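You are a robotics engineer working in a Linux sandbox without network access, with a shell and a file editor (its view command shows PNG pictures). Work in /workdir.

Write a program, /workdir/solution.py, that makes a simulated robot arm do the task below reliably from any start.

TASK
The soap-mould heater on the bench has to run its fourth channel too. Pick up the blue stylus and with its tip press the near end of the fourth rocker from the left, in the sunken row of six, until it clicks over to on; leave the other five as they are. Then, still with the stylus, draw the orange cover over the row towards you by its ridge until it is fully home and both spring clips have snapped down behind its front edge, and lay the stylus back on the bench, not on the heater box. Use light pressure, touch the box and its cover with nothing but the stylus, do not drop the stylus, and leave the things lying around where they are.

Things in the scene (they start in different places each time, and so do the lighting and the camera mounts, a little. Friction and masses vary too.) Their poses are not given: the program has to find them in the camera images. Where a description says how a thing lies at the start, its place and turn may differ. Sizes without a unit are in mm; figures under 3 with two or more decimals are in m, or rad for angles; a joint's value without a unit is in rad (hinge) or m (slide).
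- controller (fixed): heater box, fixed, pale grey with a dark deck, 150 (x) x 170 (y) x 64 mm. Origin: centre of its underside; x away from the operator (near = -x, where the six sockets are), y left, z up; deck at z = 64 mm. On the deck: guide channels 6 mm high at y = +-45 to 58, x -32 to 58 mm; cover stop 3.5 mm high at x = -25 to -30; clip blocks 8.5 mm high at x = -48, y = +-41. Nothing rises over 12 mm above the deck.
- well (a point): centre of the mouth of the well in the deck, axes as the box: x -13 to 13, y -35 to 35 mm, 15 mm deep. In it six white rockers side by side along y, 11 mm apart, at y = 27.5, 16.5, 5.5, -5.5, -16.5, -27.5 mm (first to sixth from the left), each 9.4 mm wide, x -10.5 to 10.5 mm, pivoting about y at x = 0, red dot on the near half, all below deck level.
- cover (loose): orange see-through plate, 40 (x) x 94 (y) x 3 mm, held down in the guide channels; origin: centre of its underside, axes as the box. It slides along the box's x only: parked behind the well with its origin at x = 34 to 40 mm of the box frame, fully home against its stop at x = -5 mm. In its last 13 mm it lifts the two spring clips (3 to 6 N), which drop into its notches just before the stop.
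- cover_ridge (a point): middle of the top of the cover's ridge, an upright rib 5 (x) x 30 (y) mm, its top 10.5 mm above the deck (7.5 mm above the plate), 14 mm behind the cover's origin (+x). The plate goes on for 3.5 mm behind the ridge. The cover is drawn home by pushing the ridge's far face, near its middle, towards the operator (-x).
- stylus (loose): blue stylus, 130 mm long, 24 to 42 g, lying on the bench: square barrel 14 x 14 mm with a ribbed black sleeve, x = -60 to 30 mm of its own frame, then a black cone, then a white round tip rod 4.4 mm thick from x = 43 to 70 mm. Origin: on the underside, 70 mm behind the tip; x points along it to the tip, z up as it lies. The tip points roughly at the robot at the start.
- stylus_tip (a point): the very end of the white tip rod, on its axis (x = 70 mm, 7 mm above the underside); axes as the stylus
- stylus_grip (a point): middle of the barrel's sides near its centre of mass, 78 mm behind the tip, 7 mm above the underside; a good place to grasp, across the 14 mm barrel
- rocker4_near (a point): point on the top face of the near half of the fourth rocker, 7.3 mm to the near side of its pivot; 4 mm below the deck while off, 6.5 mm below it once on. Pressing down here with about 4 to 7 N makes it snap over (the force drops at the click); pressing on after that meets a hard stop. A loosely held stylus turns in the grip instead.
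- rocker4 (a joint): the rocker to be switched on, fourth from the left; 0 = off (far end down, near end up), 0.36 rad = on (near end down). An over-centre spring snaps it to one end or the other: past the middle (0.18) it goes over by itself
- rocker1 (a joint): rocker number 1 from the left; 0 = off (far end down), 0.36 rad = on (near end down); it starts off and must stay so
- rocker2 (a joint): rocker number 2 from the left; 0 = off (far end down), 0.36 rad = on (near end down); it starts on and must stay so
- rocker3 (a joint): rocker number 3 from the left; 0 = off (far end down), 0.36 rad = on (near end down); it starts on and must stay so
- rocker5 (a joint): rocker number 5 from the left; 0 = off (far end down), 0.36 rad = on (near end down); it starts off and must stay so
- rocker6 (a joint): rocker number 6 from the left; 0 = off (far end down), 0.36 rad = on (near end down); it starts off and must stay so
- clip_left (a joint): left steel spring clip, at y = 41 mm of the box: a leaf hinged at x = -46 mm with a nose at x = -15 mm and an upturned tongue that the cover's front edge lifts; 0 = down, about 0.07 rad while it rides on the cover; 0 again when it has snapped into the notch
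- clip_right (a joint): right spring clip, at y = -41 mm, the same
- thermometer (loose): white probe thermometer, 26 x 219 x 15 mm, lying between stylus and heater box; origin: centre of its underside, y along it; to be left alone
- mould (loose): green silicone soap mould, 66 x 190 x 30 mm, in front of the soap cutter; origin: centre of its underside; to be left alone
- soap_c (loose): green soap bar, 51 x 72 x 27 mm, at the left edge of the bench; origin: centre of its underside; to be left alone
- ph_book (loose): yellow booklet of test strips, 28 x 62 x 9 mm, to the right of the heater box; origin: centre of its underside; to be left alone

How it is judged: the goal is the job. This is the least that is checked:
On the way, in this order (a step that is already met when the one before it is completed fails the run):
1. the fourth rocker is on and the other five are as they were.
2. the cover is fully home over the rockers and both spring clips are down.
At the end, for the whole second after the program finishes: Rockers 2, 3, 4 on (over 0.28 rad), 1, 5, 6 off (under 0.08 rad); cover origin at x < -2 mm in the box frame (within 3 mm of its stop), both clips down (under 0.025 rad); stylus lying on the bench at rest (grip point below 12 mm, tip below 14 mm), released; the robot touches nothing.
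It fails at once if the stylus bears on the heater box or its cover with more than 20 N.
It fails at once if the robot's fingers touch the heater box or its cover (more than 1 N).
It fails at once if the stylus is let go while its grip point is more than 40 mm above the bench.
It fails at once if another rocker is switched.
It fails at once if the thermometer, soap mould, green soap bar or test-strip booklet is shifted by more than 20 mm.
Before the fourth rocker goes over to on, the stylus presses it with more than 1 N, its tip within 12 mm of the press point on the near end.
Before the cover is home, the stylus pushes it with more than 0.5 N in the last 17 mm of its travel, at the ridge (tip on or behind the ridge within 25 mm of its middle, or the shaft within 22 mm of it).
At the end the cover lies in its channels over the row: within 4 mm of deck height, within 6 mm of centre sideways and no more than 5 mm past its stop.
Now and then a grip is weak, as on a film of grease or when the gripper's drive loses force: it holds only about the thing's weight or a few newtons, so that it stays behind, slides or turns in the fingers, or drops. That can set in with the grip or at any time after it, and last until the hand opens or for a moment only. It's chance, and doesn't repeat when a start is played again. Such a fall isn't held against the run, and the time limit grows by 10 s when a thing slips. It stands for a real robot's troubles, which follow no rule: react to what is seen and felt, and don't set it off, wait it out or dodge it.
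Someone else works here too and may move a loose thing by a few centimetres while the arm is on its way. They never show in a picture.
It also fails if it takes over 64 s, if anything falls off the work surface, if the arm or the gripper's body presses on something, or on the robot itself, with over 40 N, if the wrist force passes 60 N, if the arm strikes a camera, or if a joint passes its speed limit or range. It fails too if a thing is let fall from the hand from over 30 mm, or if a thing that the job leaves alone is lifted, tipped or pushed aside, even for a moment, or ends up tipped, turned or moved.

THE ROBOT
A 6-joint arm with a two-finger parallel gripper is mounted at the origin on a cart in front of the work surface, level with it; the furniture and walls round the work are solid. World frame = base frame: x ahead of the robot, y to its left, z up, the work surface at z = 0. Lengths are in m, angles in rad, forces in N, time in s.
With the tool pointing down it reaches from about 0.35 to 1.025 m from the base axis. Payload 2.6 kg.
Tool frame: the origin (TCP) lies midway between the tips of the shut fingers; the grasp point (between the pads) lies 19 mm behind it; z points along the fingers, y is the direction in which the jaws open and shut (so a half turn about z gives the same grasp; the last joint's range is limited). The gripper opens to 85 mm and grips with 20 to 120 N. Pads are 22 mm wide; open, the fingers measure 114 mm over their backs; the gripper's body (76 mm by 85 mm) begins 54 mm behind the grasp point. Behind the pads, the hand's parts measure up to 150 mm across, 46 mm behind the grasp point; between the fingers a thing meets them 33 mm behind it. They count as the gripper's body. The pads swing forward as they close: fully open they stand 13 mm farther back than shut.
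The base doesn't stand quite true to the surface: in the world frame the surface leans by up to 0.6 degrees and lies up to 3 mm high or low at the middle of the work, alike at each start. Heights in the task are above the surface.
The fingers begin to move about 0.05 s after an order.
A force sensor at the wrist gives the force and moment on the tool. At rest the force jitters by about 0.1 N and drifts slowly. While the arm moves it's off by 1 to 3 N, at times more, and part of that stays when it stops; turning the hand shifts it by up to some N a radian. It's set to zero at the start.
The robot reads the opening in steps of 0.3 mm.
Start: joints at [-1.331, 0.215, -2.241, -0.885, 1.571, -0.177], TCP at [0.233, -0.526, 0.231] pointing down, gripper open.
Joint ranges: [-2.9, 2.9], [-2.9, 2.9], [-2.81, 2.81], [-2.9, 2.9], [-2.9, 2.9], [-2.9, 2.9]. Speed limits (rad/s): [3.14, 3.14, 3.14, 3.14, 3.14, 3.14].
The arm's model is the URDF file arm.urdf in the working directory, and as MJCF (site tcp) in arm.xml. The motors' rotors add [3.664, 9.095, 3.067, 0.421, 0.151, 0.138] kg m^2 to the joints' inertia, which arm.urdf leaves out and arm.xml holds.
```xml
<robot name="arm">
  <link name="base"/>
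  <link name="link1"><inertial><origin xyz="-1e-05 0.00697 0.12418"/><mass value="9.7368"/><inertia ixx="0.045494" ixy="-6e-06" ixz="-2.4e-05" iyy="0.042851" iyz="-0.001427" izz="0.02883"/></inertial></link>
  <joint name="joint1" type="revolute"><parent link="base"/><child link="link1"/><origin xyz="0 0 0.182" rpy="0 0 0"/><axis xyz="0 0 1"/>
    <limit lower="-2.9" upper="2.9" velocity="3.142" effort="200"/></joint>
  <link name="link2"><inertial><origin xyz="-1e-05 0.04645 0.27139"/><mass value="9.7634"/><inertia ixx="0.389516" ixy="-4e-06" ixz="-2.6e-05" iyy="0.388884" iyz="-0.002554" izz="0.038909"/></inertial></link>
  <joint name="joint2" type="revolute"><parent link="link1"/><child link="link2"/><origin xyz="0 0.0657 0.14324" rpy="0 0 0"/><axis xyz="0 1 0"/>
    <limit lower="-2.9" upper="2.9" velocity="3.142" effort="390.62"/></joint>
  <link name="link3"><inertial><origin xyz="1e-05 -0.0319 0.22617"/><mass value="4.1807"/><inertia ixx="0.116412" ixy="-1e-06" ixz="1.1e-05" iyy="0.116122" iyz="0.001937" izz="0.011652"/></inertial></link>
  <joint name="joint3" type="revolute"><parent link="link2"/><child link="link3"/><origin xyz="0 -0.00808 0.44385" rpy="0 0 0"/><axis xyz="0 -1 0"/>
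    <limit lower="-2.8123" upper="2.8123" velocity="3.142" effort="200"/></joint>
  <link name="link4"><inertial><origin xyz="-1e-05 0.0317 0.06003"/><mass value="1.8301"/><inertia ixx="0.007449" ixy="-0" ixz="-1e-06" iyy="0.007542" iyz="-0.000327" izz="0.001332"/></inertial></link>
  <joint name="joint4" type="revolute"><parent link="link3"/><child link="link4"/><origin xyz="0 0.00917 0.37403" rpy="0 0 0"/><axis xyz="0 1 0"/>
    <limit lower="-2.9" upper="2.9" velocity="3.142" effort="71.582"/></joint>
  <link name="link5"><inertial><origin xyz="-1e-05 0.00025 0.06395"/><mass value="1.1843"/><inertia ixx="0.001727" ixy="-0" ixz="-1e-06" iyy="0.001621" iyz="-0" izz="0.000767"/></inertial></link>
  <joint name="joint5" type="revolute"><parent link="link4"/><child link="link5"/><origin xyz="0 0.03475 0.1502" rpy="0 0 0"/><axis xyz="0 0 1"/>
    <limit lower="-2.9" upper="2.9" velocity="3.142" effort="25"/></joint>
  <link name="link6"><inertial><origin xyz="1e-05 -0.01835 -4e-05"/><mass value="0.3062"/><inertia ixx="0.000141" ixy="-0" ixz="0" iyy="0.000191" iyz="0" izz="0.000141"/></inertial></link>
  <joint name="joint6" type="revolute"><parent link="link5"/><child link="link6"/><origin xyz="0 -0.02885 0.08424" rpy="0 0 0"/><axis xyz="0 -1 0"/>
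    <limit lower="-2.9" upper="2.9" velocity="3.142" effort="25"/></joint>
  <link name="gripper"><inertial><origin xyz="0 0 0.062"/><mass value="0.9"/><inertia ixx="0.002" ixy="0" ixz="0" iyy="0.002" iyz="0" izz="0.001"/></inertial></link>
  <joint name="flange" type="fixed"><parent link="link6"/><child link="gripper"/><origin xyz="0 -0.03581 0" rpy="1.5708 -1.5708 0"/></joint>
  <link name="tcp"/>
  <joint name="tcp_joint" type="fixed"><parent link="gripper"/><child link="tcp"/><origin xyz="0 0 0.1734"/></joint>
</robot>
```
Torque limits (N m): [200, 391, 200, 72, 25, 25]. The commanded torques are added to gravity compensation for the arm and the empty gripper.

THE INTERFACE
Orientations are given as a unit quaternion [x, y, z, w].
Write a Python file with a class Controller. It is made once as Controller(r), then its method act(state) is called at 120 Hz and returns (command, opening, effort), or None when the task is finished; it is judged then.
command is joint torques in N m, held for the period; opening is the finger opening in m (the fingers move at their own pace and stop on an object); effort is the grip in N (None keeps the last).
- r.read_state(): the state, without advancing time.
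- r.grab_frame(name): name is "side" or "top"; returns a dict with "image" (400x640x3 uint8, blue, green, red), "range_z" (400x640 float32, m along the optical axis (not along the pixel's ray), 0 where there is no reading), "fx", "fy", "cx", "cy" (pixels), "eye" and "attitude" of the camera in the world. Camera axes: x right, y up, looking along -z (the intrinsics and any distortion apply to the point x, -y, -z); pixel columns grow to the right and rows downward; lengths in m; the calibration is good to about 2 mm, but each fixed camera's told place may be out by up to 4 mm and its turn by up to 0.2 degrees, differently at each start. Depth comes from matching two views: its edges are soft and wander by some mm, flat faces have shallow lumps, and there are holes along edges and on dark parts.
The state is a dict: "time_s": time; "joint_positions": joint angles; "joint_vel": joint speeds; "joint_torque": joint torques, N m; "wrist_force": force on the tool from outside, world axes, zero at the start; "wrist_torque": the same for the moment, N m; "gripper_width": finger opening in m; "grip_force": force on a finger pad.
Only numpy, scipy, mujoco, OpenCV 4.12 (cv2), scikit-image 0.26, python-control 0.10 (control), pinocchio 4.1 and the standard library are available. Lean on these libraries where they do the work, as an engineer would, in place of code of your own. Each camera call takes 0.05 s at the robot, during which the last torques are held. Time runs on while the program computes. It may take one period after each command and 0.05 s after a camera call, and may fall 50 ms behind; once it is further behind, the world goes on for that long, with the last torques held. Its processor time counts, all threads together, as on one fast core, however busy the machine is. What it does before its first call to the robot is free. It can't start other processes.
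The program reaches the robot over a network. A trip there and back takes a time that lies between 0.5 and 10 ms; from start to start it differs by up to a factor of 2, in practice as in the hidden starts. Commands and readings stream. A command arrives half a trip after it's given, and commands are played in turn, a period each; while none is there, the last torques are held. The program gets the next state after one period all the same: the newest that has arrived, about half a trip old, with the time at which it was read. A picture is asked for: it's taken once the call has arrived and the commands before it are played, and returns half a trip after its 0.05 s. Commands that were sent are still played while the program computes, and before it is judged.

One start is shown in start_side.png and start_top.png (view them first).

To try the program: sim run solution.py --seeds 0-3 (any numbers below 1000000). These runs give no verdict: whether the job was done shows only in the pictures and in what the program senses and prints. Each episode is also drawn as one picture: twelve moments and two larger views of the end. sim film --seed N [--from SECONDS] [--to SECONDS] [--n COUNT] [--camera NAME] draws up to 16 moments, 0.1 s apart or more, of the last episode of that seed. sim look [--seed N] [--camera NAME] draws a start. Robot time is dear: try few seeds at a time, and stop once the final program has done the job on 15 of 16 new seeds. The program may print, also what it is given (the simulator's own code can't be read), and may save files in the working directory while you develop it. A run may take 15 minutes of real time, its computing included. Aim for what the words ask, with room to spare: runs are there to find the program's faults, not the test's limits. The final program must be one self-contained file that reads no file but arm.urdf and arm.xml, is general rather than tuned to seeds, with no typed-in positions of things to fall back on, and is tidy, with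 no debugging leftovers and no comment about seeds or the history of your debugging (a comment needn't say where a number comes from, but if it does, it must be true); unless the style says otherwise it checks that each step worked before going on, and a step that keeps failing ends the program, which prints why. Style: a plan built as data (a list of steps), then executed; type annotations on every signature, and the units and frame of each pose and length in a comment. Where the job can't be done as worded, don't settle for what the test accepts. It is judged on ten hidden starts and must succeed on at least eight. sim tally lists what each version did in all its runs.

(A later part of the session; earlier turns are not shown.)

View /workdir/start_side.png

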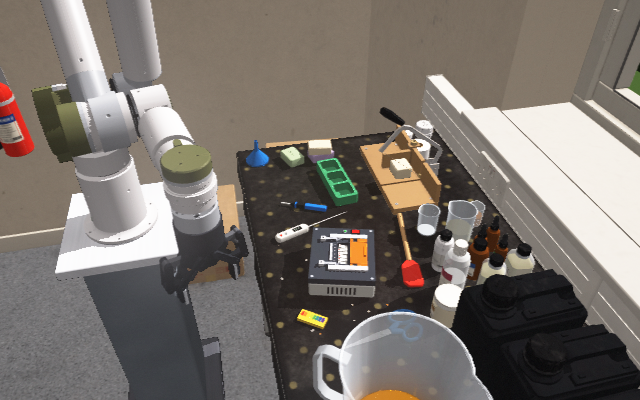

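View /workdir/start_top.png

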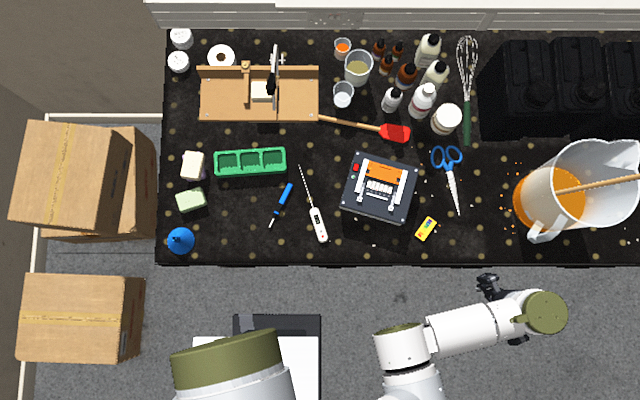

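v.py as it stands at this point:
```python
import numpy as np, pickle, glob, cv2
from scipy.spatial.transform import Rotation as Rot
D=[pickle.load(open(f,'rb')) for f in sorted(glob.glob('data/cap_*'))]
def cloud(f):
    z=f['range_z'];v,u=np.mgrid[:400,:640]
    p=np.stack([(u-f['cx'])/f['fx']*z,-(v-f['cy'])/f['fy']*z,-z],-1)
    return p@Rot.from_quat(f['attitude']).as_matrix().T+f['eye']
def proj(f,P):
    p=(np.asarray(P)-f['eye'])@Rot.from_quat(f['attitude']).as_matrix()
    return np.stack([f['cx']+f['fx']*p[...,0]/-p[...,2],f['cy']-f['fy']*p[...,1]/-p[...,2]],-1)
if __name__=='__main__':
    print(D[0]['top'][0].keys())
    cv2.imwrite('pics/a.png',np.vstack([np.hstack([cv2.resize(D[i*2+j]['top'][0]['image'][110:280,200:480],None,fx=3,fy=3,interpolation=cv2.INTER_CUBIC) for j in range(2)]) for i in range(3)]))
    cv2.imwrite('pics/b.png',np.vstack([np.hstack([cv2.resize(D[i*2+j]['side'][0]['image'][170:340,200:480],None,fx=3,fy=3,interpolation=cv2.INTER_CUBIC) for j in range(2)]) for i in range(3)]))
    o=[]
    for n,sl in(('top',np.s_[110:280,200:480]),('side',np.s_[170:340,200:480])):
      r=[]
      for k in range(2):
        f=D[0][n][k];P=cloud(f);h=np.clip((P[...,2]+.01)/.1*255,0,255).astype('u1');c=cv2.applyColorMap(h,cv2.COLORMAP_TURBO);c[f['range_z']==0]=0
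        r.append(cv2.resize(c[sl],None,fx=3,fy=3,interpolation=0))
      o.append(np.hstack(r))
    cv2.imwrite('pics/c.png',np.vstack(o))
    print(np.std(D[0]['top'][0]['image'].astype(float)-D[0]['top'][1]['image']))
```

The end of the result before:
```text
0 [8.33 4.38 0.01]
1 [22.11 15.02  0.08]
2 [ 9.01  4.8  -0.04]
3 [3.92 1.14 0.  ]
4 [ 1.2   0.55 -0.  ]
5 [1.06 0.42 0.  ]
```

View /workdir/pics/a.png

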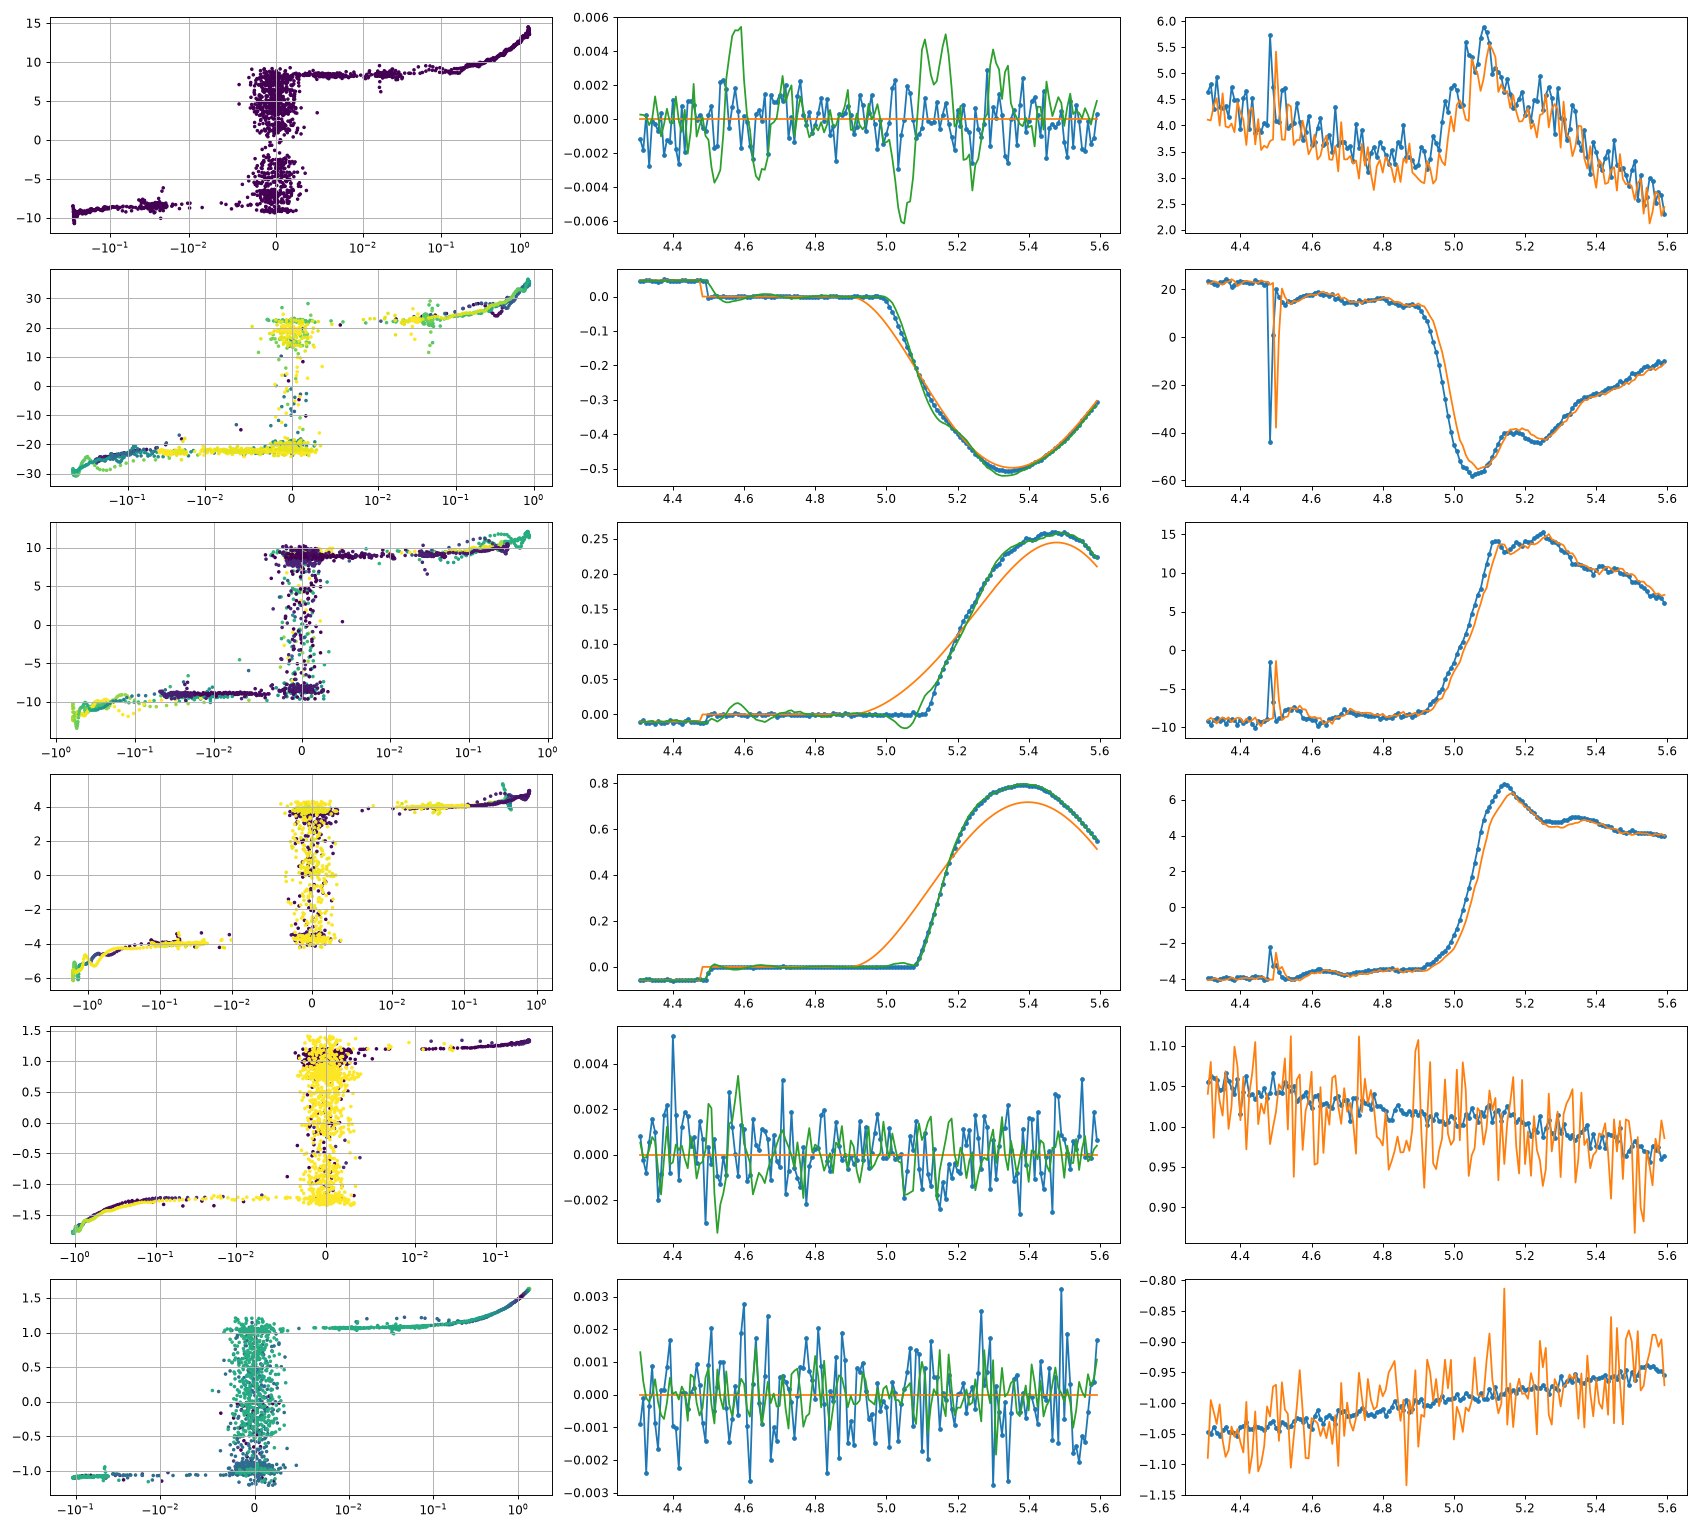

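```bash
cd /workdir; cat > solution.py <<'E'
"""Switch on the heater's fourth rocker and close its cover, both with the stylus.

The cameras place the stylus and the box to within several mm. The stylus is gripped with
a leaning hand and stood upright; its tip then feels the deck and two faces of a guide
channel, which ties the tip to the box well enough to hit one rocker.

Units: m, rad, s, N throughout. Frames:
  world   the robot's base: x ahead, y left, z up
  tool    origin at the TCP, z along the fingers, y along the jaws' travel
  deck    the box's axes, origin at the centre of the well's mouth
  stylus  origin on its axis 70 mm behind the tip, x to the tip, z up as it lies
"""
from __future__ import annotations

from collections import deque
from collections.abc import Callable, Generator
from dataclasses import dataclass
from typing import Any

import cv2
import mujoco
import numpy as np
from scipy.spatial.transform import Rotation

Array = np.ndarray
Motion = Generator[None, None, Any]  # yields once per control period

DT = 1 / 120  # s
X, Y, Z = np.eye(3)

# Heater box: m, deck frame.
BOX_SIZE = (0.150, 0.170)
DECK_HEIGHT = 0.064  # above the bench
CHANNEL_END_X = -0.032  # near end of the right guide channel
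CHANNEL_SIDE_Y = -0.058  # its outer face
PRESS_XY = (-0.0076, -0.005)  # near end of rocker 4, a little towards rocker 3, which is on
ROCKER_OFF_Z, ROCKER_ON_Z = -0.004, -0.0065
COVER_HOME_X = -0.005
RIDGE_FACE_X = 0.0165  # the ridge's far face, behind the cover's origin
DRAW_Z = 0.0047  # tip height while drawing: over the plate, under the ridge's top
CLEAR_Z = 0.016  # tip height that clears everything on the deck

# Stylus: m, stylus frame.
TIP = 0.070 * X
TAIL = -0.060 * X
HOLD = -0.004 * X  # where the TCP goes, so that the pads bear round the centre of mass
TIP_RADIUS = 0.0022
HALF_BARREL = 0.007

# Hand.
LEAN = np.radians(30)  # of the fingers from the vertical, towards the tip, when gripping
OPENING = 0.038  # m, round the barrel
PAD_HALF_WIDTH = 0.011  # m
PAD_SWING = 0.002  # m, the pads' advance as they close from OPENING
FIRM_GRIP, LIGHT_GRIP = 120.0, 20.0  # N

# Forces, N.
TOUCH_FORCE = 2.2
PRESS_LIMIT = 11.0
DRAW_LIMIT = 12.0
BUMP_FORCE = 8.0


class StepFailed(Exception):
    """A step's check did not pass."""


# ---------------------------------------------------------------- geometry

@dataclass(frozen=True)
class Pose:
    """A frame's place in its parent frame."""

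    p: Array  # origin, m
    R: Array  # rotation matrix

    def __matmul__(self, other: Pose) -> Pose:
        return Pose(self.point(other.p), self.R @ other.R)

    def point(self, local: Array) -> Array:
        """Local points (..., 3) in the parent frame, m."""
        return np.asarray(local) @ self.R.T + self.p

    def inverse(self) -> Pose:
        return Pose(-self.R.T @ self.p, self.R.T)

    def shifted(self, offset: Array) -> Pose:
        """The pose moved by offset (m, parent frame)."""
        return Pose(self.p + offset, self.R)

    @property
    def yaw(self) -> float:
        """Heading of the x axis, rad."""
        return float(np.arctan2(self.R[1, 0], self.R[0, 0]))


def turn(axis: Array, angle: float) -> Array:
    """Matrix of a rotation by angle (rad) about a unit axis."""
    return Rotation.from_rotvec(axis * angle).as_matrix()


def angle_between(a: Array, b: Array) -> float:
    """Angle (rad) between two unit vectors."""
    return float(np.arccos(np.clip(a @ b, -1, 1)))


def grid(xs: Any, ys: Any, zs: Any) -> Array:
    """All combinations of the given coordinates, as (n, 3) points."""
    return np.stack(np.meshgrid(xs, ys, zs, indexing="ij"), -1).reshape(-1, 3)


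def cells(low: float, high: float, count: int) -> Array:
    """Centres of count equal cells between low and high."""
    return low + (np.arange(count) + 0.5) * (high - low) / count


# ---------------------------------------------------------------- vision

class View:
    """One camera frame, its told place corrected by offset (m, world)."""

    def __init__(self, frame: dict[str, Any], offset: Array) -> None:
        self.camera = Pose(frame["eye"] + offset, Rotation.from_quat(frame["attitude"]).as_matrix())
        self.focal = np.array([frame["fx"], -frame["fy"]])
        self.centre = np.array([frame["cx"], frame["cy"]])
        self.depth = frame["range_z"]
        b, g, r = cv2.split(frame["image"].astype(np.float32))
        self.white = np.minimum(np.minimum(b, g), r) / 255
        self.orange = np.clip((r - b) / (r + b + 40) / 0.15, 0, 1)
        self.blue = np.clip(((b - r) / (b + r + 40) - 0.12) / 0.25, 0, 1) * (b > g - 10)
        thin = cv2.morphologyEx(self.white, cv2.MORPH_TOPHAT, np.ones((5, 5), np.uint8))
        self.thin_white = np.clip(thin / 0.35, 0, 1)

    def cloud(self) -> Array:
        """World point (m) of every pixel; NaN where there is no depth."""
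        rows, cols = np.indices(self.depth.shape)
        rays = np.dstack([(cols - self.centre[0]) / self.focal[0],
                          (rows - self.centre[1]) / self.focal[1], -np.ones(rows.shape)])
        return self.camera.point(rays * np.where(self.depth > 0, self.depth, np.nan)[..., None])

    def sample(self, image: Array, points: Array) -> Array:
        """Values of an image where world points (n, k, 3; m) appear."""
        local = (points - self.camera.p) @ self.camera.R
        pixels = self.centre - self.focal * local[..., :2] / local[..., 2:]
        return cv2.remap(image, pixels.astype(np.float32), None, cv2.INTER_LINEAR)


def fit_pose(score: Callable[[Array, Array], Array], start: Pose, shifts: Array, turns: Array,
             rounds: int = 9, count: int = 120) -> tuple[Pose, float]:
    """Cross-entropy search for the world pose with the best score(origins, rotations).

    Rows of shifts (m) and turns (rotation vectors, rad), both in the world frame, span the
    free directions; their lengths are the spreads first tried.
    """
    rng = np.random.default_rng(0)
    span = np.block([[shifts, np.zeros_like(shifts)], [np.zeros_like(turns), turns]])
    mean, spread = np.zeros(len(span)), np.eye(len(span))
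    best = mean
    for _ in range(rounds):
        trials = np.vstack([best, rng.multivariate_normal(mean, spread, count)])
        moves = trials @ span
        origins = start.p + moves[:, :3]
        rotations = Rotation.from_rotvec(moves[:, 3:]).as_matrix() @ start.R
        scores = score(origins, rotations)
        order = np.argsort(-scores)
        elite = trials[order[:count // 10]]
        best, mean, spread = elite[0], elite.mean(0), 0.1 * spread + np.cov(elite.T)
    return Pose(origins[order[0]], rotations[order[0]]), float(scores[order[0]])


def placed(points: Array, origins: Array, rotations: Array) -> Array:
    """Local points (k, 3) at each of n poses, as (n, k, 3) world points, m."""
    return points @ rotations.transpose(0, 2, 1) + origins[:, None]


def deck_pattern() -> tuple[Array, Array]:
    """Points (m, deck frame) on the white parts and on the dark deck, with their weights."""
    channel_y = np.r_[cells(-0.058, -0.045, 5), cells(0.045, 0.058, 5)]
    white = np.vstack([grid(cells(-0.032, 0.058, 30), channel_y, 0.003),
                       grid(cells(-0.030, -0.025, 2), cells(-0.028, 0.028, 20), 0.002)])
    dark = np.vstack([grid(cells(-0.032, 0.058, 30), [-0.062, -0.0595, 0.0595, 0.062], 0.003),
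                      grid([-0.036, -0.0335, 0.0595, 0.062], channel_y, 0.003),
                      grid([-0.034, -0.0315, -0.0235], cells(-0.028, 0.028, 20), 0.002)])
    weights = np.r_[np.full(len(white), 1 / len(white)), np.full(len(dark), -1 / len(dark))]
    return np.vstack([white, dark]), weights


def fit_deck(view: View, guess: Pose) -> tuple[Pose, float]:
    """The deck's world pose near a guess, at the guess's height, and its contrast."""
    points, weights = deck_pattern()
    image = cv2.GaussianBlur(view.white, (0, 0), 0.7)
    return fit_pose(lambda p, R: view.sample(image, placed(points, p, R)) @ weights,
                    guess, 0.005 * np.array([X, Y]), 0.03 * Z[None], rounds=7, count=80)


def deck_level(cloud: Array, deck: Pose) -> float:
    """World height (m) of the bare deck in a point cloud."""
    x, y, z = deck.inverse().point(cloud[np.abs(cloud[..., 2] - deck.p[2]) < 0.015]).T
    bare = (x > -0.068) & (x < 0.06) & (np.abs(y) < 0.078) & ((x < -0.04) | (y < -0.064))
    if bare.sum() < 50:
        raise StepFailed("the heater's deck is hidden")
    return float(deck.p[2] + np.median(z[bare]))


def find_deck(view: View, cloud: Array) -> Pose:
    """The deck's world pose: a slab of the box's size that bears the deck's pattern."""
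    level = np.abs(cloud[..., 2] - DECK_HEIGHT) < 0.018
    slabs = cv2.morphologyEx(level.astype(np.uint8), cv2.MORPH_CLOSE, np.ones((3, 3), np.uint8))
    count, labels = cv2.connectedComponents(cv2.morphologyEx(slabs, cv2.MORPH_OPEN, np.ones((7, 7), np.uint8)))
    fits = []
    for label in range(1, count):
        points = cloud[(labels == label) & level]
        centre, size, degrees = cv2.minAreaRect(points[:, :2].astype(np.float32))
        if np.allclose(sorted(size), BOX_SIZE, atol=0.025):
            yaw = np.radians((degrees + 45) % 90 - 45)  # the near side faces the robot
            guess = Pose(np.array([*centre, np.median(points[:, 2])]), turn(Z, yaw))
            fits.append(fit_deck(view, guess.shifted((deck_level(cloud, guess) - guess.p[2]) * Z)))
    if not fits or max(contrast for _, contrast in fits) < 0.12:
        raise StepFailed("the heater box is not to be seen")
    return max(fits, key=lambda fit: fit[1])[0]


def find_cover(view: View, deck: Pose) -> float:
    """x (m, deck frame) of the cover's origin."""
    xs = np.arange(-0.012, 0.046, 0.0002)
    plate = grid(cells(-0.02, 0.02, 20), cells(-0.03, 0.03, 13), 0.003)
    match = view.sample(view.orange, deck.point(plate + xs[:, None, None] * X)).mean(1)
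    if match.max() < 0.5:
        raise StepFailed("the cover is not to be seen")
    return float(xs[match > match.max() - 0.03].mean())


def stylus_skin() -> tuple[Array, Array, Array]:
    """Surface patches of the stylus: points (m), normals times area (m^2), and kinds.

    Stylus frame. Kinds: 0 blue barrel, 1 black sleeve, 2 white rod.
    """
    parts = [(grid(TAIL[0], cells(-HALF_BARREL, HALF_BARREL, 3), cells(-HALF_BARREL, HALF_BARREL, 3)),
              -X * (2 * HALF_BARREL) ** 2, 0)]
    sections = [(-0.060, 0.0, HALF_BARREL, 0, 15, 3), (0.0, 0.023, HALF_BARREL, 1, 5, 1),
                (0.023, 0.030, HALF_BARREL, 0, 2, 3), (0.043, 0.070, TIP_RADIUS, 2, 9, 1)]
    for roll in (turn(X, quarter * np.pi / 2) for quarter in range(4)):
        for low, high, half, kind, along, across in sections:
            face = grid(cells(low, high, along), cells(-half, half, across), half)
            parts.append((face @ roll.T, roll @ Z * 2 * half * (high - low), kind))
    return (np.vstack([points for points, _, _ in parts]),
            np.vstack([np.tile(area / len(points), (len(points), 1)) for points, area, _ in parts]),
            np.concatenate([np.full(len(points), kind) for points, _, kind in parts]))


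def fit_stylus(views: list[View], guess: Pose, shifts: Array, turns: Array) -> tuple[Pose, float]:
    """The stylus's world pose near a guess (see fit_pose), and a match of up to about 1."""
    points, areas, kinds = stylus_skin()
    colours = np.array([[1, 0], [-1, 0], [0, 3]])[kinds]  # reward for blue and for thin white

    def matcher(blur: float) -> Callable[[Array, Array], Array]:
        images = [cv2.GaussianBlur(np.dstack([v.blue, v.thin_white]), (0, 0), blur) for v in views]

        def score(origins: Array, rotations: Array) -> Array:
            total, world = 0.0, placed(points, origins, rotations)
            for view, image in zip(views, images):
                sight = np.einsum("ni,nij->nj", view.camera.p - origins, rotations)
                shown = np.maximum(sight @ areas.T, 0) / np.linalg.norm(sight, axis=1)[:, None]
                seen = np.einsum("nkc,kc->nk", view.sample(image, world), colours)
                total = total + (shown * (seen - 0.15)).sum(1)
            return total / (0.001 * len(views))
        return score

    rough, _ = fit_pose(matcher(2.0), guess, shifts, turns, rounds=4, count=200)
    return fit_pose(matcher(0.7), rough, 0.003 * unit_rows(shifts), 0.06 * unit_rows(turns), rounds=6, count=80)


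def unit_rows(rows: Array) -> Array:
    return rows / np.linalg.norm(rows, axis=1, keepdims=True)


def bench_level(cloud: Array, near: Array) -> float:
    """World height (m) of the bench round a world point (m)."""
    points = cloud[np.abs(cloud[..., 2]) < 0.012]
    return float(np.median(points[np.linalg.norm(points[:, :2] - near[:2], axis=1) < 0.15, 2]))


def find_stylus(top: View, cloud: Array) -> Pose:
    """The stylus's world pose, taken as level: the best match among slim blue blobs."""
    mask = (top.blue > 0.5) & (np.abs(cloud[..., 2] - 0.04) < 0.06)
    count, labels, stats, _ = cv2.connectedComponentsWithStats(mask.astype(np.uint8))
    fits = []
    for label in np.flatnonzero(stats[1:, cv2.CC_STAT_AREA] > 40) + 1:
        points = cloud[labels == label]
        centre = np.median(points, axis=0)
        variances, axes = np.linalg.eigh(np.cov(points[:, :2].T))
        width, length = np.sqrt(12 * variances)
        if width > 0.026 or not 0.03 < length < 0.085:
            continue
        bench = bench_level(cloud, centre)
        centre[2] = bench + HALF_BARREL if centre[2] < bench + 0.02 else centre[2] - HALF_BARREL
        for way in (axes[:, 1], -axes[:, 1]):
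            R = turn(Z, np.arctan2(way[1], way[0]))
            fits.append(fit_stylus([top], Pose(centre - R @ TAIL / 2, R), 0.004 * np.array([X, Y]), 0.06 * Z[None]))
    if not fits or max(match for _, match in fits) < 0.45:
        raise StepFailed("the stylus is not to be seen")
    return max(fits, key=lambda fit: fit[1])[0]


# ---------------------------------------------------------------- arm

class Arm:
    """Computed-torque servo on a joint reference, and the motions that drive the reference."""

    BANDWIDTH = 22.0  # rad/s
    DRY_FRICTION = np.array([8.3, 22.1, 9.0, 3.9, 1.2, 1.06])  # N m, measured
    VISCOUS_FRICTION = np.array([4.4, 14.0, 4.8, 1.1, 0.55, 0.42])  # N m s/rad, measured
    TORQUE_LIMIT = np.array([150, 250, 150, 50, 18, 18])  # N m

    def __init__(self) -> None:
        self.model = mujoco.MjModel.from_xml_path("arm.xml")
        self.model.opt.gravity[:] = 0  # the robot compensates for gravity itself
        self.model.opt.disableflags |= mujoco.mjtDisableBit.mjDSBL_CONSTRAINT
        self.data = mujoco.MjData(self.model)
        self.state: dict[str, Any] = {}
        self.goal = np.zeros(6)  # joint reference for the coming period, rad
        self.previous = np.zeros(6)  # and for the last one, rad
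        self.speed = np.zeros(6)  # rad/s
        self.integral = np.zeros(6)  # rad s
        self.parked = False  # no torque: the joints' friction holds the arm
        self.opening = OPENING  # m
        self.grip = FIRM_GRIP  # N
        self.forces: deque[Array] = deque(maxlen=15)
        self.zero = np.zeros(3)  # N, world

    def sense(self, state: dict[str, Any]) -> None:
        if not self.state:
            self.goal = self.previous = np.array(state["joint_positions"])
        self.state = state
        self.forces.append(np.array(state["wrist_force"]))

    def torque(self) -> Array:
        """Joint torques (N m) that follow the reference."""
        speed = (self.goal - self.previous) / DT
        error = self.previous - self.state["joint_positions"]
        self.integral = np.clip(self.integral + error * DT, -0.003, 0.003)
        w = self.BANDWIDTH
        self.data.qpos[:], self.data.qvel[:] = self.state["joint_positions"], speed
        self.data.qacc[:] = ((speed - self.speed) / DT + 1.7 * w * (self.speed - self.state["joint_vel"])
                             + w ** 2 * error + 0.15 * w ** 3 * self.integral)
        mujoco.mj_inverse(self.model, self.data)
        friction = (0.95 * self.DRY_FRICTION * np.clip((speed + 5 * error) / 0.003, -1, 1)
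                    + self.VISCOUS_FRICTION * speed)
        self.previous, self.speed = self.goal, speed
        if self.parked:
            return np.zeros(6)
        return np.clip(self.data.qfrc_inverse + friction, -self.TORQUE_LIMIT, self.TORQUE_LIMIT)

    def forward(self, joints: Array) -> Pose:
        """World pose of the tool at the given joint angles (rad)."""
        self.data.qpos[:] = joints
        mujoco.mj_kinematics(self.model, self.data)
        return Pose(self.data.site_xpos[0].copy(), self.data.site_xmat[0].reshape(3, 3).copy())

    def solve(self, tool: Pose, joints: Array, rounds: int = 2) -> Array:
        """Joint angles (rad) for a world pose of the tool, by Newton steps from joints."""
        jacobian = np.zeros((6, 6))
        for _ in range(rounds):
            now = self.forward(joints)
            mujoco.mj_comPos(self.model, self.data)
            mujoco.mj_jacSite(self.model, self.data, jacobian[:3], jacobian[3:], 0)
            miss = np.r_[tool.p - now.p, Rotation.from_matrix(tool.R @ now.R.T).as_rotvec()]
            step = np.linalg.solve(jacobian, miss)
            joints = joints + step / max(1.0, np.abs(step).max() / 0.3)
        return joints

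    def posture(self, tool: Pose) -> Array | None:
        """Elbow-up joint angles (rad) for a world pose of the tool; None if out of range."""
        joints = np.array([np.arctan2(tool.p[1], tool.p[0]), 0.5, -2.1, -1.03, np.pi / 2, 0.0])
        spin = self.forward(joints).R.T @ tool.R
        joints[5] = np.arctan2(spin[1, 0] - spin[0, 1], spin[0, 0] + spin[1, 1])
        joints = self.solve(tool, joints, rounds=25)
        joints[5] = (joints[5] + np.pi) % (2 * np.pi) - np.pi
        reached = np.linalg.norm(self.forward(joints).p - tool.p) < 1e-4
        return joints if reached and np.all(np.abs(joints) < self.model.jnt_range[:, 1] - 0.15) else None

    @property
    def tool(self) -> Pose:
        """Measured world pose of the tool."""
        return self.forward(self.state["joint_positions"])

    @property
    def target(self) -> Pose:
        """Commanded world pose of the tool."""
        return self.forward(self.goal)

    @property
    def force(self) -> Array:
        """Smoothed force on the tool (N, world) since it was last zeroed."""
        return np.mean(list(self.forces)[-3:], axis=0) - self.zero

    def wait(self, seconds: float) -> Motion:
        for _ in range(round(seconds / DT)):
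            yield

    def zero_force(self) -> Motion:
        yield from self.wait(0.15)
        self.zero = np.mean(self.forces, axis=0)

    @staticmethod
    def ease(seconds: float) -> Array:
        """Minimum-jerk progress from 0 to 1, one value per period."""
        u = np.linspace(0, 1, int(seconds / DT) + 2)[1:]
        return u ** 3 * (10 - 15 * u + 6 * u ** 2)

    def swing(self, tool: Pose) -> Motion:
        """Travel through free air to a world pose, straight in joint space."""
        start, end = self.goal, self.posture(tool)
        if end is None:
            raise StepFailed("the pose is out of the arm's reach")
        distance = np.linalg.norm(tool.p - self.target.p)
        for share in self.ease(0.4 + max(0.8 * np.abs(end - start).max(), 2.0 * distance)):
            self.goal = start + share * (end - start)
            yield

    def move(self, tool: Pose, speed: float = 0.15, limit: float = np.inf) -> Motion:
        """Go straight to a world pose at a mean speed (m/s); fail on meeting limit (N)."""
        start = self.target
        twist = Rotation.from_matrix(tool.R @ start.R.T).as_rotvec()
        shift = tool.p - start.p
        distance = np.linalg.norm(shift)
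        for share in self.ease(0.22 + max(distance / speed, np.linalg.norm(twist))):
            self.goal = self.solve(Pose(start.p + share * shift, turn(twist, share) @ start.R), self.goal)
            yield
            if -self.force @ shift > limit * max(distance, 1e-6):
                raise StepFailed("something is in the way")

    def feel(self, way: Array, distance: float, speed: float, stop: Callable[[float], bool]) -> Motion:
        """Creep along a world direction (m, m/s) until stop(resisting force, N); return if it did."""
        start, gone, pace = self.target, 0.0, 0.0
        while gone < distance:
            pace = min(speed, pace + speed * DT / 0.12)
            gone += pace * DT
            self.goal = self.solve(start.shifted(gone * way), self.goal)
            yield
            if stop(-self.force @ way):
                return True
        return False


# ---------------------------------------------------------------- the job

def grasp_pose(lean: float, side: int) -> Pose:
    """The tool in the stylus frame, leaning by lean (rad); side (+-1) picks the half turn."""
    fingers = np.sin(lean) * X - np.cos(lean) * Z
    height = 0.001 + PAD_HALF_WIDTH * abs(np.sin(lean))  # of the TCP: the pads just clear the bench
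    return Pose(HOLD + (height - HALF_BARREL) * Z, np.column_stack([np.cross(side * Y, fingers), side * Y, fingers]))


class Job:
    """What is known about the scene, and the steps that work on it."""

    def __init__(self, robot: Any, arm: Arm) -> None:
        self.robot, self.arm = robot, arm
        nowhere = Pose(np.zeros(3), np.eye(3))
        self.offsets = {"top": np.zeros(3), "side": np.zeros(3)}  # camera corrections, m, world
        self.seen_deck = nowhere  # world, as the cameras have it
        self.deck = nowhere  # world, as the tip feels it
        self.stylus = nowhere  # world, where it last lay
        self.in_hand = nowhere  # the stylus in the tool frame
        self.set_down = nowhere  # the tool in the world as it took the stylus from the bench
        self.upright = np.eye(3)  # the tool's world orientation with the stylus tip down
        self.holding = False

    # -- senses

    def look(self, *cameras: str) -> Motion:
        """Take pictures with the arm parked, since torques are held meanwhile; return the views."""
        yield from self.arm.wait(0.05)
        self.arm.parked = True
        yield
        self.arm.parked = False
        return [View(self.robot.grab_frame(name), self.offsets[name]) for name in cameras]

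    def check_grip(self) -> None:
        if self.holding and self.arm.state["gripper_width"] < HALF_BARREL:
            self.holding = False
            raise StepFailed("the stylus has slipped out of the fingers")

    def see_in_hand(self, *cameras: str) -> Motion:
        """Return the stylus's pose in the tool frame as the cameras see it."""
        views = yield from self.look(*cameras)
        tool = self.arm.tool
        held = tool @ self.in_hand
        seen, match = fit_stylus(views, held, held.R.T * [[0.015], [0.004], [0.005]], 0.3 * held.R.T[1:2])
        print("in hand", (held.inverse() @ seen).p.round(4), angle_between(held.R[:, 0], seen.R[:, 0]), match)  # DEV
        return tool.inverse() @ seen

    @property
    def tip(self) -> Array:
        """Measured place of the tip, m, deck frame."""
        return self.deck.inverse().point((self.arm.tool @ self.in_hand).point(TIP))

    def tool_for(self, x: float, y: float, z: float) -> Pose:
        """World pose of the tool that stands the tip at a point (m, deck frame)."""
        return Pose(self.deck.point([x, y, z]) - self.upright @ self.in_hand.point(TIP), self.upright)

    def tip_to(self, x: float, y: float, z: float, speed: float = 0.1) -> Motion:
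        """Move the tip straight to a point (m, deck frame) at a mean speed (m/s)."""
        yield from self.arm.move(self.tool_for(x, y, z), speed, BUMP_FORCE)

    def touch(self, way: Array, distance: float, speed: float, what: str) -> Motion:
        """Feel along a deck direction (m, m/s); return the tip (m, deck frame) at contact."""
        yield from self.arm.zero_force()
        if not (yield from self.arm.feel(self.deck.R @ way, distance, speed, lambda f: f > TOUCH_FORCE)):
            raise StepFailed(f"the tip did not feel {what}")
        print("touch", what, (self.tip * 1e3).round(2))  # DEV
        return self.tip

    # -- steps

    def survey(self) -> Motion:
        """Find the box with each camera, and shift both cameras to the mean of the two."""
        top, side = yield from self.look("top", "side")
        from_top = find_deck(top, top.cloud())
        guess = from_top.shifted((deck_level(side.cloud(), from_top) - from_top.p[2]) * Z)
        from_side, _ = fit_deck(side, guess)
        gap = from_side.p - from_top.p
        print("deck", from_top.p.round(4), gap.round(4), np.degrees([from_top.yaw, from_side.yaw]).round(2), _)  # DEV
        if np.linalg.norm(gap) > 0.025:
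            raise StepFailed("the cameras disagree on where the box is")
        self.offsets = {"top": self.offsets["top"] + gap / 2, "side": self.offsets["side"] - gap / 2}
        self.seen_deck = from_top.shifted(gap / 2)

    def find(self) -> Motion:
        top, = yield from self.look("top")
        self.stylus = find_stylus(top, top.cloud())
        print("stylus", self.stylus.p.round(4), np.degrees(self.stylus.yaw))  # DEV

    def pick_up(self) -> Motion:
        arm, grasp = self.arm, grasp_pose(LEAN, 1)
        arm.opening, arm.grip = OPENING, FIRM_GRIP
        yield from arm.swing((self.stylus @ grasp).shifted(0.09 * Z))
        for _ in range(3):
            yield from arm.move((self.stylus @ grasp).shifted(0.04 * Z))
            views = yield from self.look("side")
            seen, match = fit_stylus(views, self.stylus, 0.025 * np.array([X, Y]), 0.25 * Z[None])
            print("recheck", (seen.p - self.stylus.p).round(4), np.degrees(seen.yaw), match)  # DEV
            if match < 0.3:
                raise StepFailed("the stylus is no longer where it was")
            if max(np.linalg.norm(seen.point(end) - self.stylus.point(end)) for end in (TIP, TAIL)) < 0.009:
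                break
            self.stylus = seen
        else:
            raise StepFailed("the stylus keeps moving")
        yield from arm.zero_force()
        yield from arm.move((self.stylus @ grasp).shifted(0.014 * Z), 0.08, BUMP_FORCE)
        felt = yield from arm.feel(-Z, 0.024, 0.02, lambda f: f > 3.5)
        rise = arm.tool.p[2] + PAD_SWING + 0.001 - (self.stylus @ grasp).p[2]
        print("bench", felt, rise)  # DEV
        if not felt or rise > 0.009:
            raise StepFailed("the fingers did not find the bench beside the stylus")
        self.set_down = (self.stylus @ grasp).shifted(rise * Z)
        yield from arm.move(self.set_down)
        arm.opening = 0.0
        yield from arm.wait(0.5)
        print("width", arm.state["gripper_width"], arm.state["grip_force"])  # DEV
        if abs(arm.state["gripper_width"] - 2 * HALF_BARREL) > 0.004:
            raise StepFailed("the fingers did not close on the barrel")
        self.in_hand, self.holding = grasp.inverse(), True
        self.deck = self.seen_deck.shifted(rise * Z)
        yield from arm.move(self.set_down.shifted(0.13 * Z), 0.25)
        yield from self.see_in_hand("side")

    def stand_up(self) -> Motion:
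        """Carry the stylus over the box, tip down, the hand coming in from the left."""
        bearing = np.arctan2(self.deck.p[1], self.deck.p[0])
        heading = min(self.deck.yaw - np.pi / 2, bearing - np.radians(68))  # keeps the wrist high
        self.upright = turn(Z, heading + np.pi) @ turn(Y, np.pi / 2) @ self.in_hand.R.T
        yield from self.arm.swing(self.tool_for(-0.043, -0.068, 0.07))
        yield from self.see_in_hand("side", "top")

    def feel_deck(self) -> Motion:
        yield from self.arm.zero_force()
        yield from self.tip_to(-0.043, -0.068, 0.014)
        contact = yield from self.touch(-Z, 0.028, 0.014, "the deck")
        self.deck = self.deck.shifted(contact[2] * Z)

    def feel_channel(self) -> Motion:
        """Touch the right guide channel's end and outer face to fix the deck's x and y."""
        yield from self.tip_to(-0.044, -0.068, 0.0018)
        yield from self.tip_to(-0.018, -0.069, 0.0018)
        contact = yield from self.touch(Y, 0.02, 0.012, "the channel's side")
        self.deck = self.deck.shifted(self.deck.R @ Y * (contact[1] + TIP_RADIUS - CHANNEL_SIDE_Y))
        yield from self.tip_to(-0.018, -0.064, 0.0018)
        yield from self.tip_to(-0.044, -0.064, 0.0018)
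        yield from self.tip_to(-0.044, -0.054, 0.0018)
        contact = yield from self.touch(X, 0.02, 0.012, "the channel's end")
        self.deck = self.deck.shifted(self.deck.R @ X * (contact[0] + TIP_RADIUS - CHANNEL_END_X))
        yield from self.tip_to(-0.037, -0.054, 0.0018)
        yield from self.tip_to(-0.037, -0.064, 0.0018)  # DEV
        yield from self.tip_to(-0.008, -0.064, 0.0018)  # DEV
        yield from self.touch(Y, 0.02, 0.012, "the channel's side")  # DEV
        yield from self.tip_to(-0.008, -0.064, 0.0018)  # DEV
        yield from self.tip_to(-0.008, -0.064, CLEAR_Z)

    def press_rocker(self) -> Motion:
        yield from self.tip_to(*PRESS_XY, CLEAR_Z)
        yield from self.tip_to(*PRESS_XY, 0.0)
        first = yield from self.touch(-Z, 0.009, 0.008, "the rocker")
        stopped = yield from self.arm.feel(-Z, 0.007, 0.006, lambda f: f > PRESS_LIMIT)
        print("press", stopped, self.tip * 1e3)  # DEV
        yield from self.tip_to(*PRESS_XY, -0.002)
        second = yield from self.touch(-Z, 0.009, 0.008, "the rocker")
        yield from self.tip_to(*PRESS_XY, CLEAR_Z)

    def draw_cover(self) -> Motion:
        side, = yield from self.look("side")
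        cover = find_cover(side, self.seen_deck)
        print("cover", cover)  # DEV
        behind = cover + RIDGE_FACE_X + TIP_RADIUS + 0.005
        home = COVER_HOME_X + RIDGE_FACE_X + TIP_RADIUS
        yield from self.tip_to(behind, 0, CLEAR_Z)
        yield from self.tip_to(behind, 0, DRAW_Z, 0.04)
        yield from self.arm.zero_force()
        yield from self.tip_to(home + 0.015, 0, DRAW_Z, 0.03)
        stopped = yield from self.arm.feel(-self.deck.R @ X, 0.022, 0.01, lambda f: f > DRAW_LIMIT)
        print("draw", stopped, self.tip * 1e3, home)  # DEV
        yield from self.tip_to(home + 0.004, 0, DRAW_Z)
        yield from self.tip_to(home + 0.004, 0, 0.04)
        side, = yield from self.look("side")
        print("cover", find_cover(side, self.seen_deck))  # DEV

    def lay_down(self) -> Motion:
        arm = self.arm
        yield from arm.swing(self.set_down.shifted(0.13 * Z))
        yield from self.see_in_hand("side")
        yield from arm.move(self.set_down.shifted(0.008 * Z))
        yield from arm.zero_force()
        yield from arm.feel(-Z, 0.008, 0.02, lambda f: f > 5)
        self.holding, arm.opening = False, OPENING
        yield from arm.wait(0.4)
        yield from arm.move(self.set_down.shifted(0.09 * Z))


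@dataclass(frozen=True)
class Step:
    name: str
    run: Callable[[Job], Motion]


PLAN = [
    Step("find the box", Job.survey),
    Step("find the stylus", Job.find),
    Step("pick up the stylus", Job.pick_up),
    Step("stand the stylus over the box", Job.stand_up),
    Step("feel the deck", Job.feel_deck),
    Step("feel the guide channel", Job.feel_channel),
    Step("press the fourth rocker", Job.press_rocker),
    Step("draw the cover home", Job.draw_cover),
    Step("lay the stylus down", Job.lay_down),
]


def execute(plan: list[Step], job: Job) -> Motion:
    for step in plan:
        print(f"{job.arm.state['time_s']:.2f}", step.name)
        try:
            for _ in step.run(job):
                yield
                job.check_grip()
        except StepFailed as failure:
            print(failure)
            return


class Controller:
    def __init__(self, robot: Any) -> None:
        cv2.setNumThreads(1)
        self.arm = Arm()
        self.job = Job(robot, self.arm)
        self.program = execute(PLAN, self.job)

    def act(self, state: dict[str, Any]) -> tuple[Array, float, float] | None:
        self.arm.sense(state)
        try:
            next(self.program)
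        except StopIteration:
            return None
        return self.arm.torque(), self.arm.opening, self.arm.grip
E
cat > tv.py <<'E'
from v import D
from solution import *
import time
for d in D:
  for k in range(2):
    t=time.time();top=View(d['top'][k],np.zeros(3));side=View(d['side'][k],np.zeros(3));c=top.cloud();t1=time.time()
    a=find_deck(top,c);b,s=fit_deck(side,a.shifted((deck_level(side.cloud(),a)-a.p[2])*Z));t2=time.time();gap=b.p-a.p
    st=find_stylus(top,c);t3=time.time();side=View(d['side'][k],-gap)
    s2,m=fit_stylus([side],st.shifted([.02,-.03,0]),0.025*np.array([X,Y]),.25*Z[None])
    print(a.p.round(4),(gap*1e3).round(1),np.degrees([a.yaw,b.yaw]).round(2),round(s,2),round(fit_deck(top,a)[1],2),'cov',round(find_cover(top,a),4),round(find_cover(side,a),4),'|',st.p.round(4),round(np.degrees(st.yaw),1),round(fit_stylus([top],st,.003*np.array([X,Y]),.05*Z[None])[1],2),((s2.p-st.p)*1e3).round(1),round(np.degrees(s2.yaw),1),round(m,2),np.diff([t,t1,t2,t3]).round(2))
E
python tv.py
```

```text
[ 0.5165 -0.3819  0.0633] [-4.2  2.3  1.9] [-28.1  -28.37] 0.42 0.44 cov 0.0387 0.0394 | [0.5163 0.0914 0.0095] -179.9 1.08 [-1.7 -3.6  0. ] 179.7 1.07 [0.03 0.05 0.05]
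[ 0.5164 -0.3818  0.0639] [-4.3  1.6  1.9] [-28.06 -28.35] 0.42 0.44 cov 0.0386 0.0394 | [0.5162 0.0914 0.0096] -179.8 1.08 [-1.5 -2.8  0. ] 179.8 1.07 [0.01 0.04 0.05]
[ 0.4717 -0.381   0.0679] [-1.2  4.1 -1.6] [-25.86 -25.37] 0.34 0.47 cov 0.0372 0.0386 | [0.4333 0.1193 0.0137] -158.0 0.97 [-1.8  0.5  0. ] -158.3 1.01 [0.01 0.04 0.06]
[ 0.4717 -0.3809  0.068 ] [-1.2  4.  -1.8] [-25.81 -25.37] 0.34 0.47 cov 0.0373 0.0386 | [0.4333 0.1193 0.0137] -158.1 0.97 [-2.   0.7  0. ] -158.4 1.01 [0.01 0.04 0.05]
[ 0.5198 -0.2516  0.0709] [ 2.8  3.4 -7.6] [-21.96 -22.14] 0.38 0.34 cov 0.0373 0.0385 | [0.4831 0.0723 0.0135] 172.5 1.03 [ 0.  -0.2  0. ] 171.6 1.12 [0.01 0.04 0.04]
[ 0.5198 -0.2517  0.0707] [ 2.7  3.5 -7.4] [-21.89 -22.25] 0.38 0.34 cov 0.0373 0.0386 | [0.4831 0.0721 0.0138] 172.5 1.03 [-0.  -0.9  0. ] 171.6 1.11 [0.01 0.04 0.05]
[ 0.5104 -0.3116  0.0624] [ 5.2 -2.7 -0.5] [1.3  1.19] 0.35 0.42 cov 0.0359 0.0358 | [0.4486 0.1281 0.008 ] -165.5 1.03 [-0.2 -2.3  0. ] -166.5 1.0 [0.01 0.04 0.05]
[ 0.5105 -0.3116  0.0618] [ 5.  -2.9  0.2] [1.29 1.27] 0.35 0.41 cov 0.0359 0.0358 | [0.4485 0.128  0.0077] -165.3 1.03 [-0.1 -2.7  0. ] -166.8 1.0 [0.01 0.04 0.05]
[ 0.5268 -0.3568  0.0601] [3.8 1.6 2. ] [-26.25 -25.95] 0.37 0.39 cov 0.0371 0.0385 | [0.4848 0.0872 0.0065] -150.7 0.99 [-2.8 -0.9  0. ] -150.7 0.88 [0.01 0.04 0.05]
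[ 0.5266 -0.3567  0.0614] [3.9 1.1 1. ] [-26.2  -25.89] 0.37 0.4 cov 0.0371 0.0385 | [0.4849 0.0872 0.0068] -150.8 0.99 [-2.8  0.3  0. ] -150.7 0.88 [0.01 0.04 0.04]
[ 0.5414 -0.2714  0.0582] [-1.1  4.3  7.9] [-19.68 -19.77] 0.35 0.33 cov 0.0337 0.0349 | [0.4299 0.1163 0.0032] -173.4 1.04 [-1.5 -1.3  0. ] -174.0 1.01 [0.01 0.04 0.05]
[ 0.5415 -0.2714  0.0579] [-1.1  4.5  7.9] [-19.68 -19.83] 0.34 0.33 cov 0.0337 0.0349 | [0.43   0.1165 0.0028] -173.6 1.04 [-1.2 -1.   0. ] -174.6 1.02 [0.01 0.04 0.04]
```

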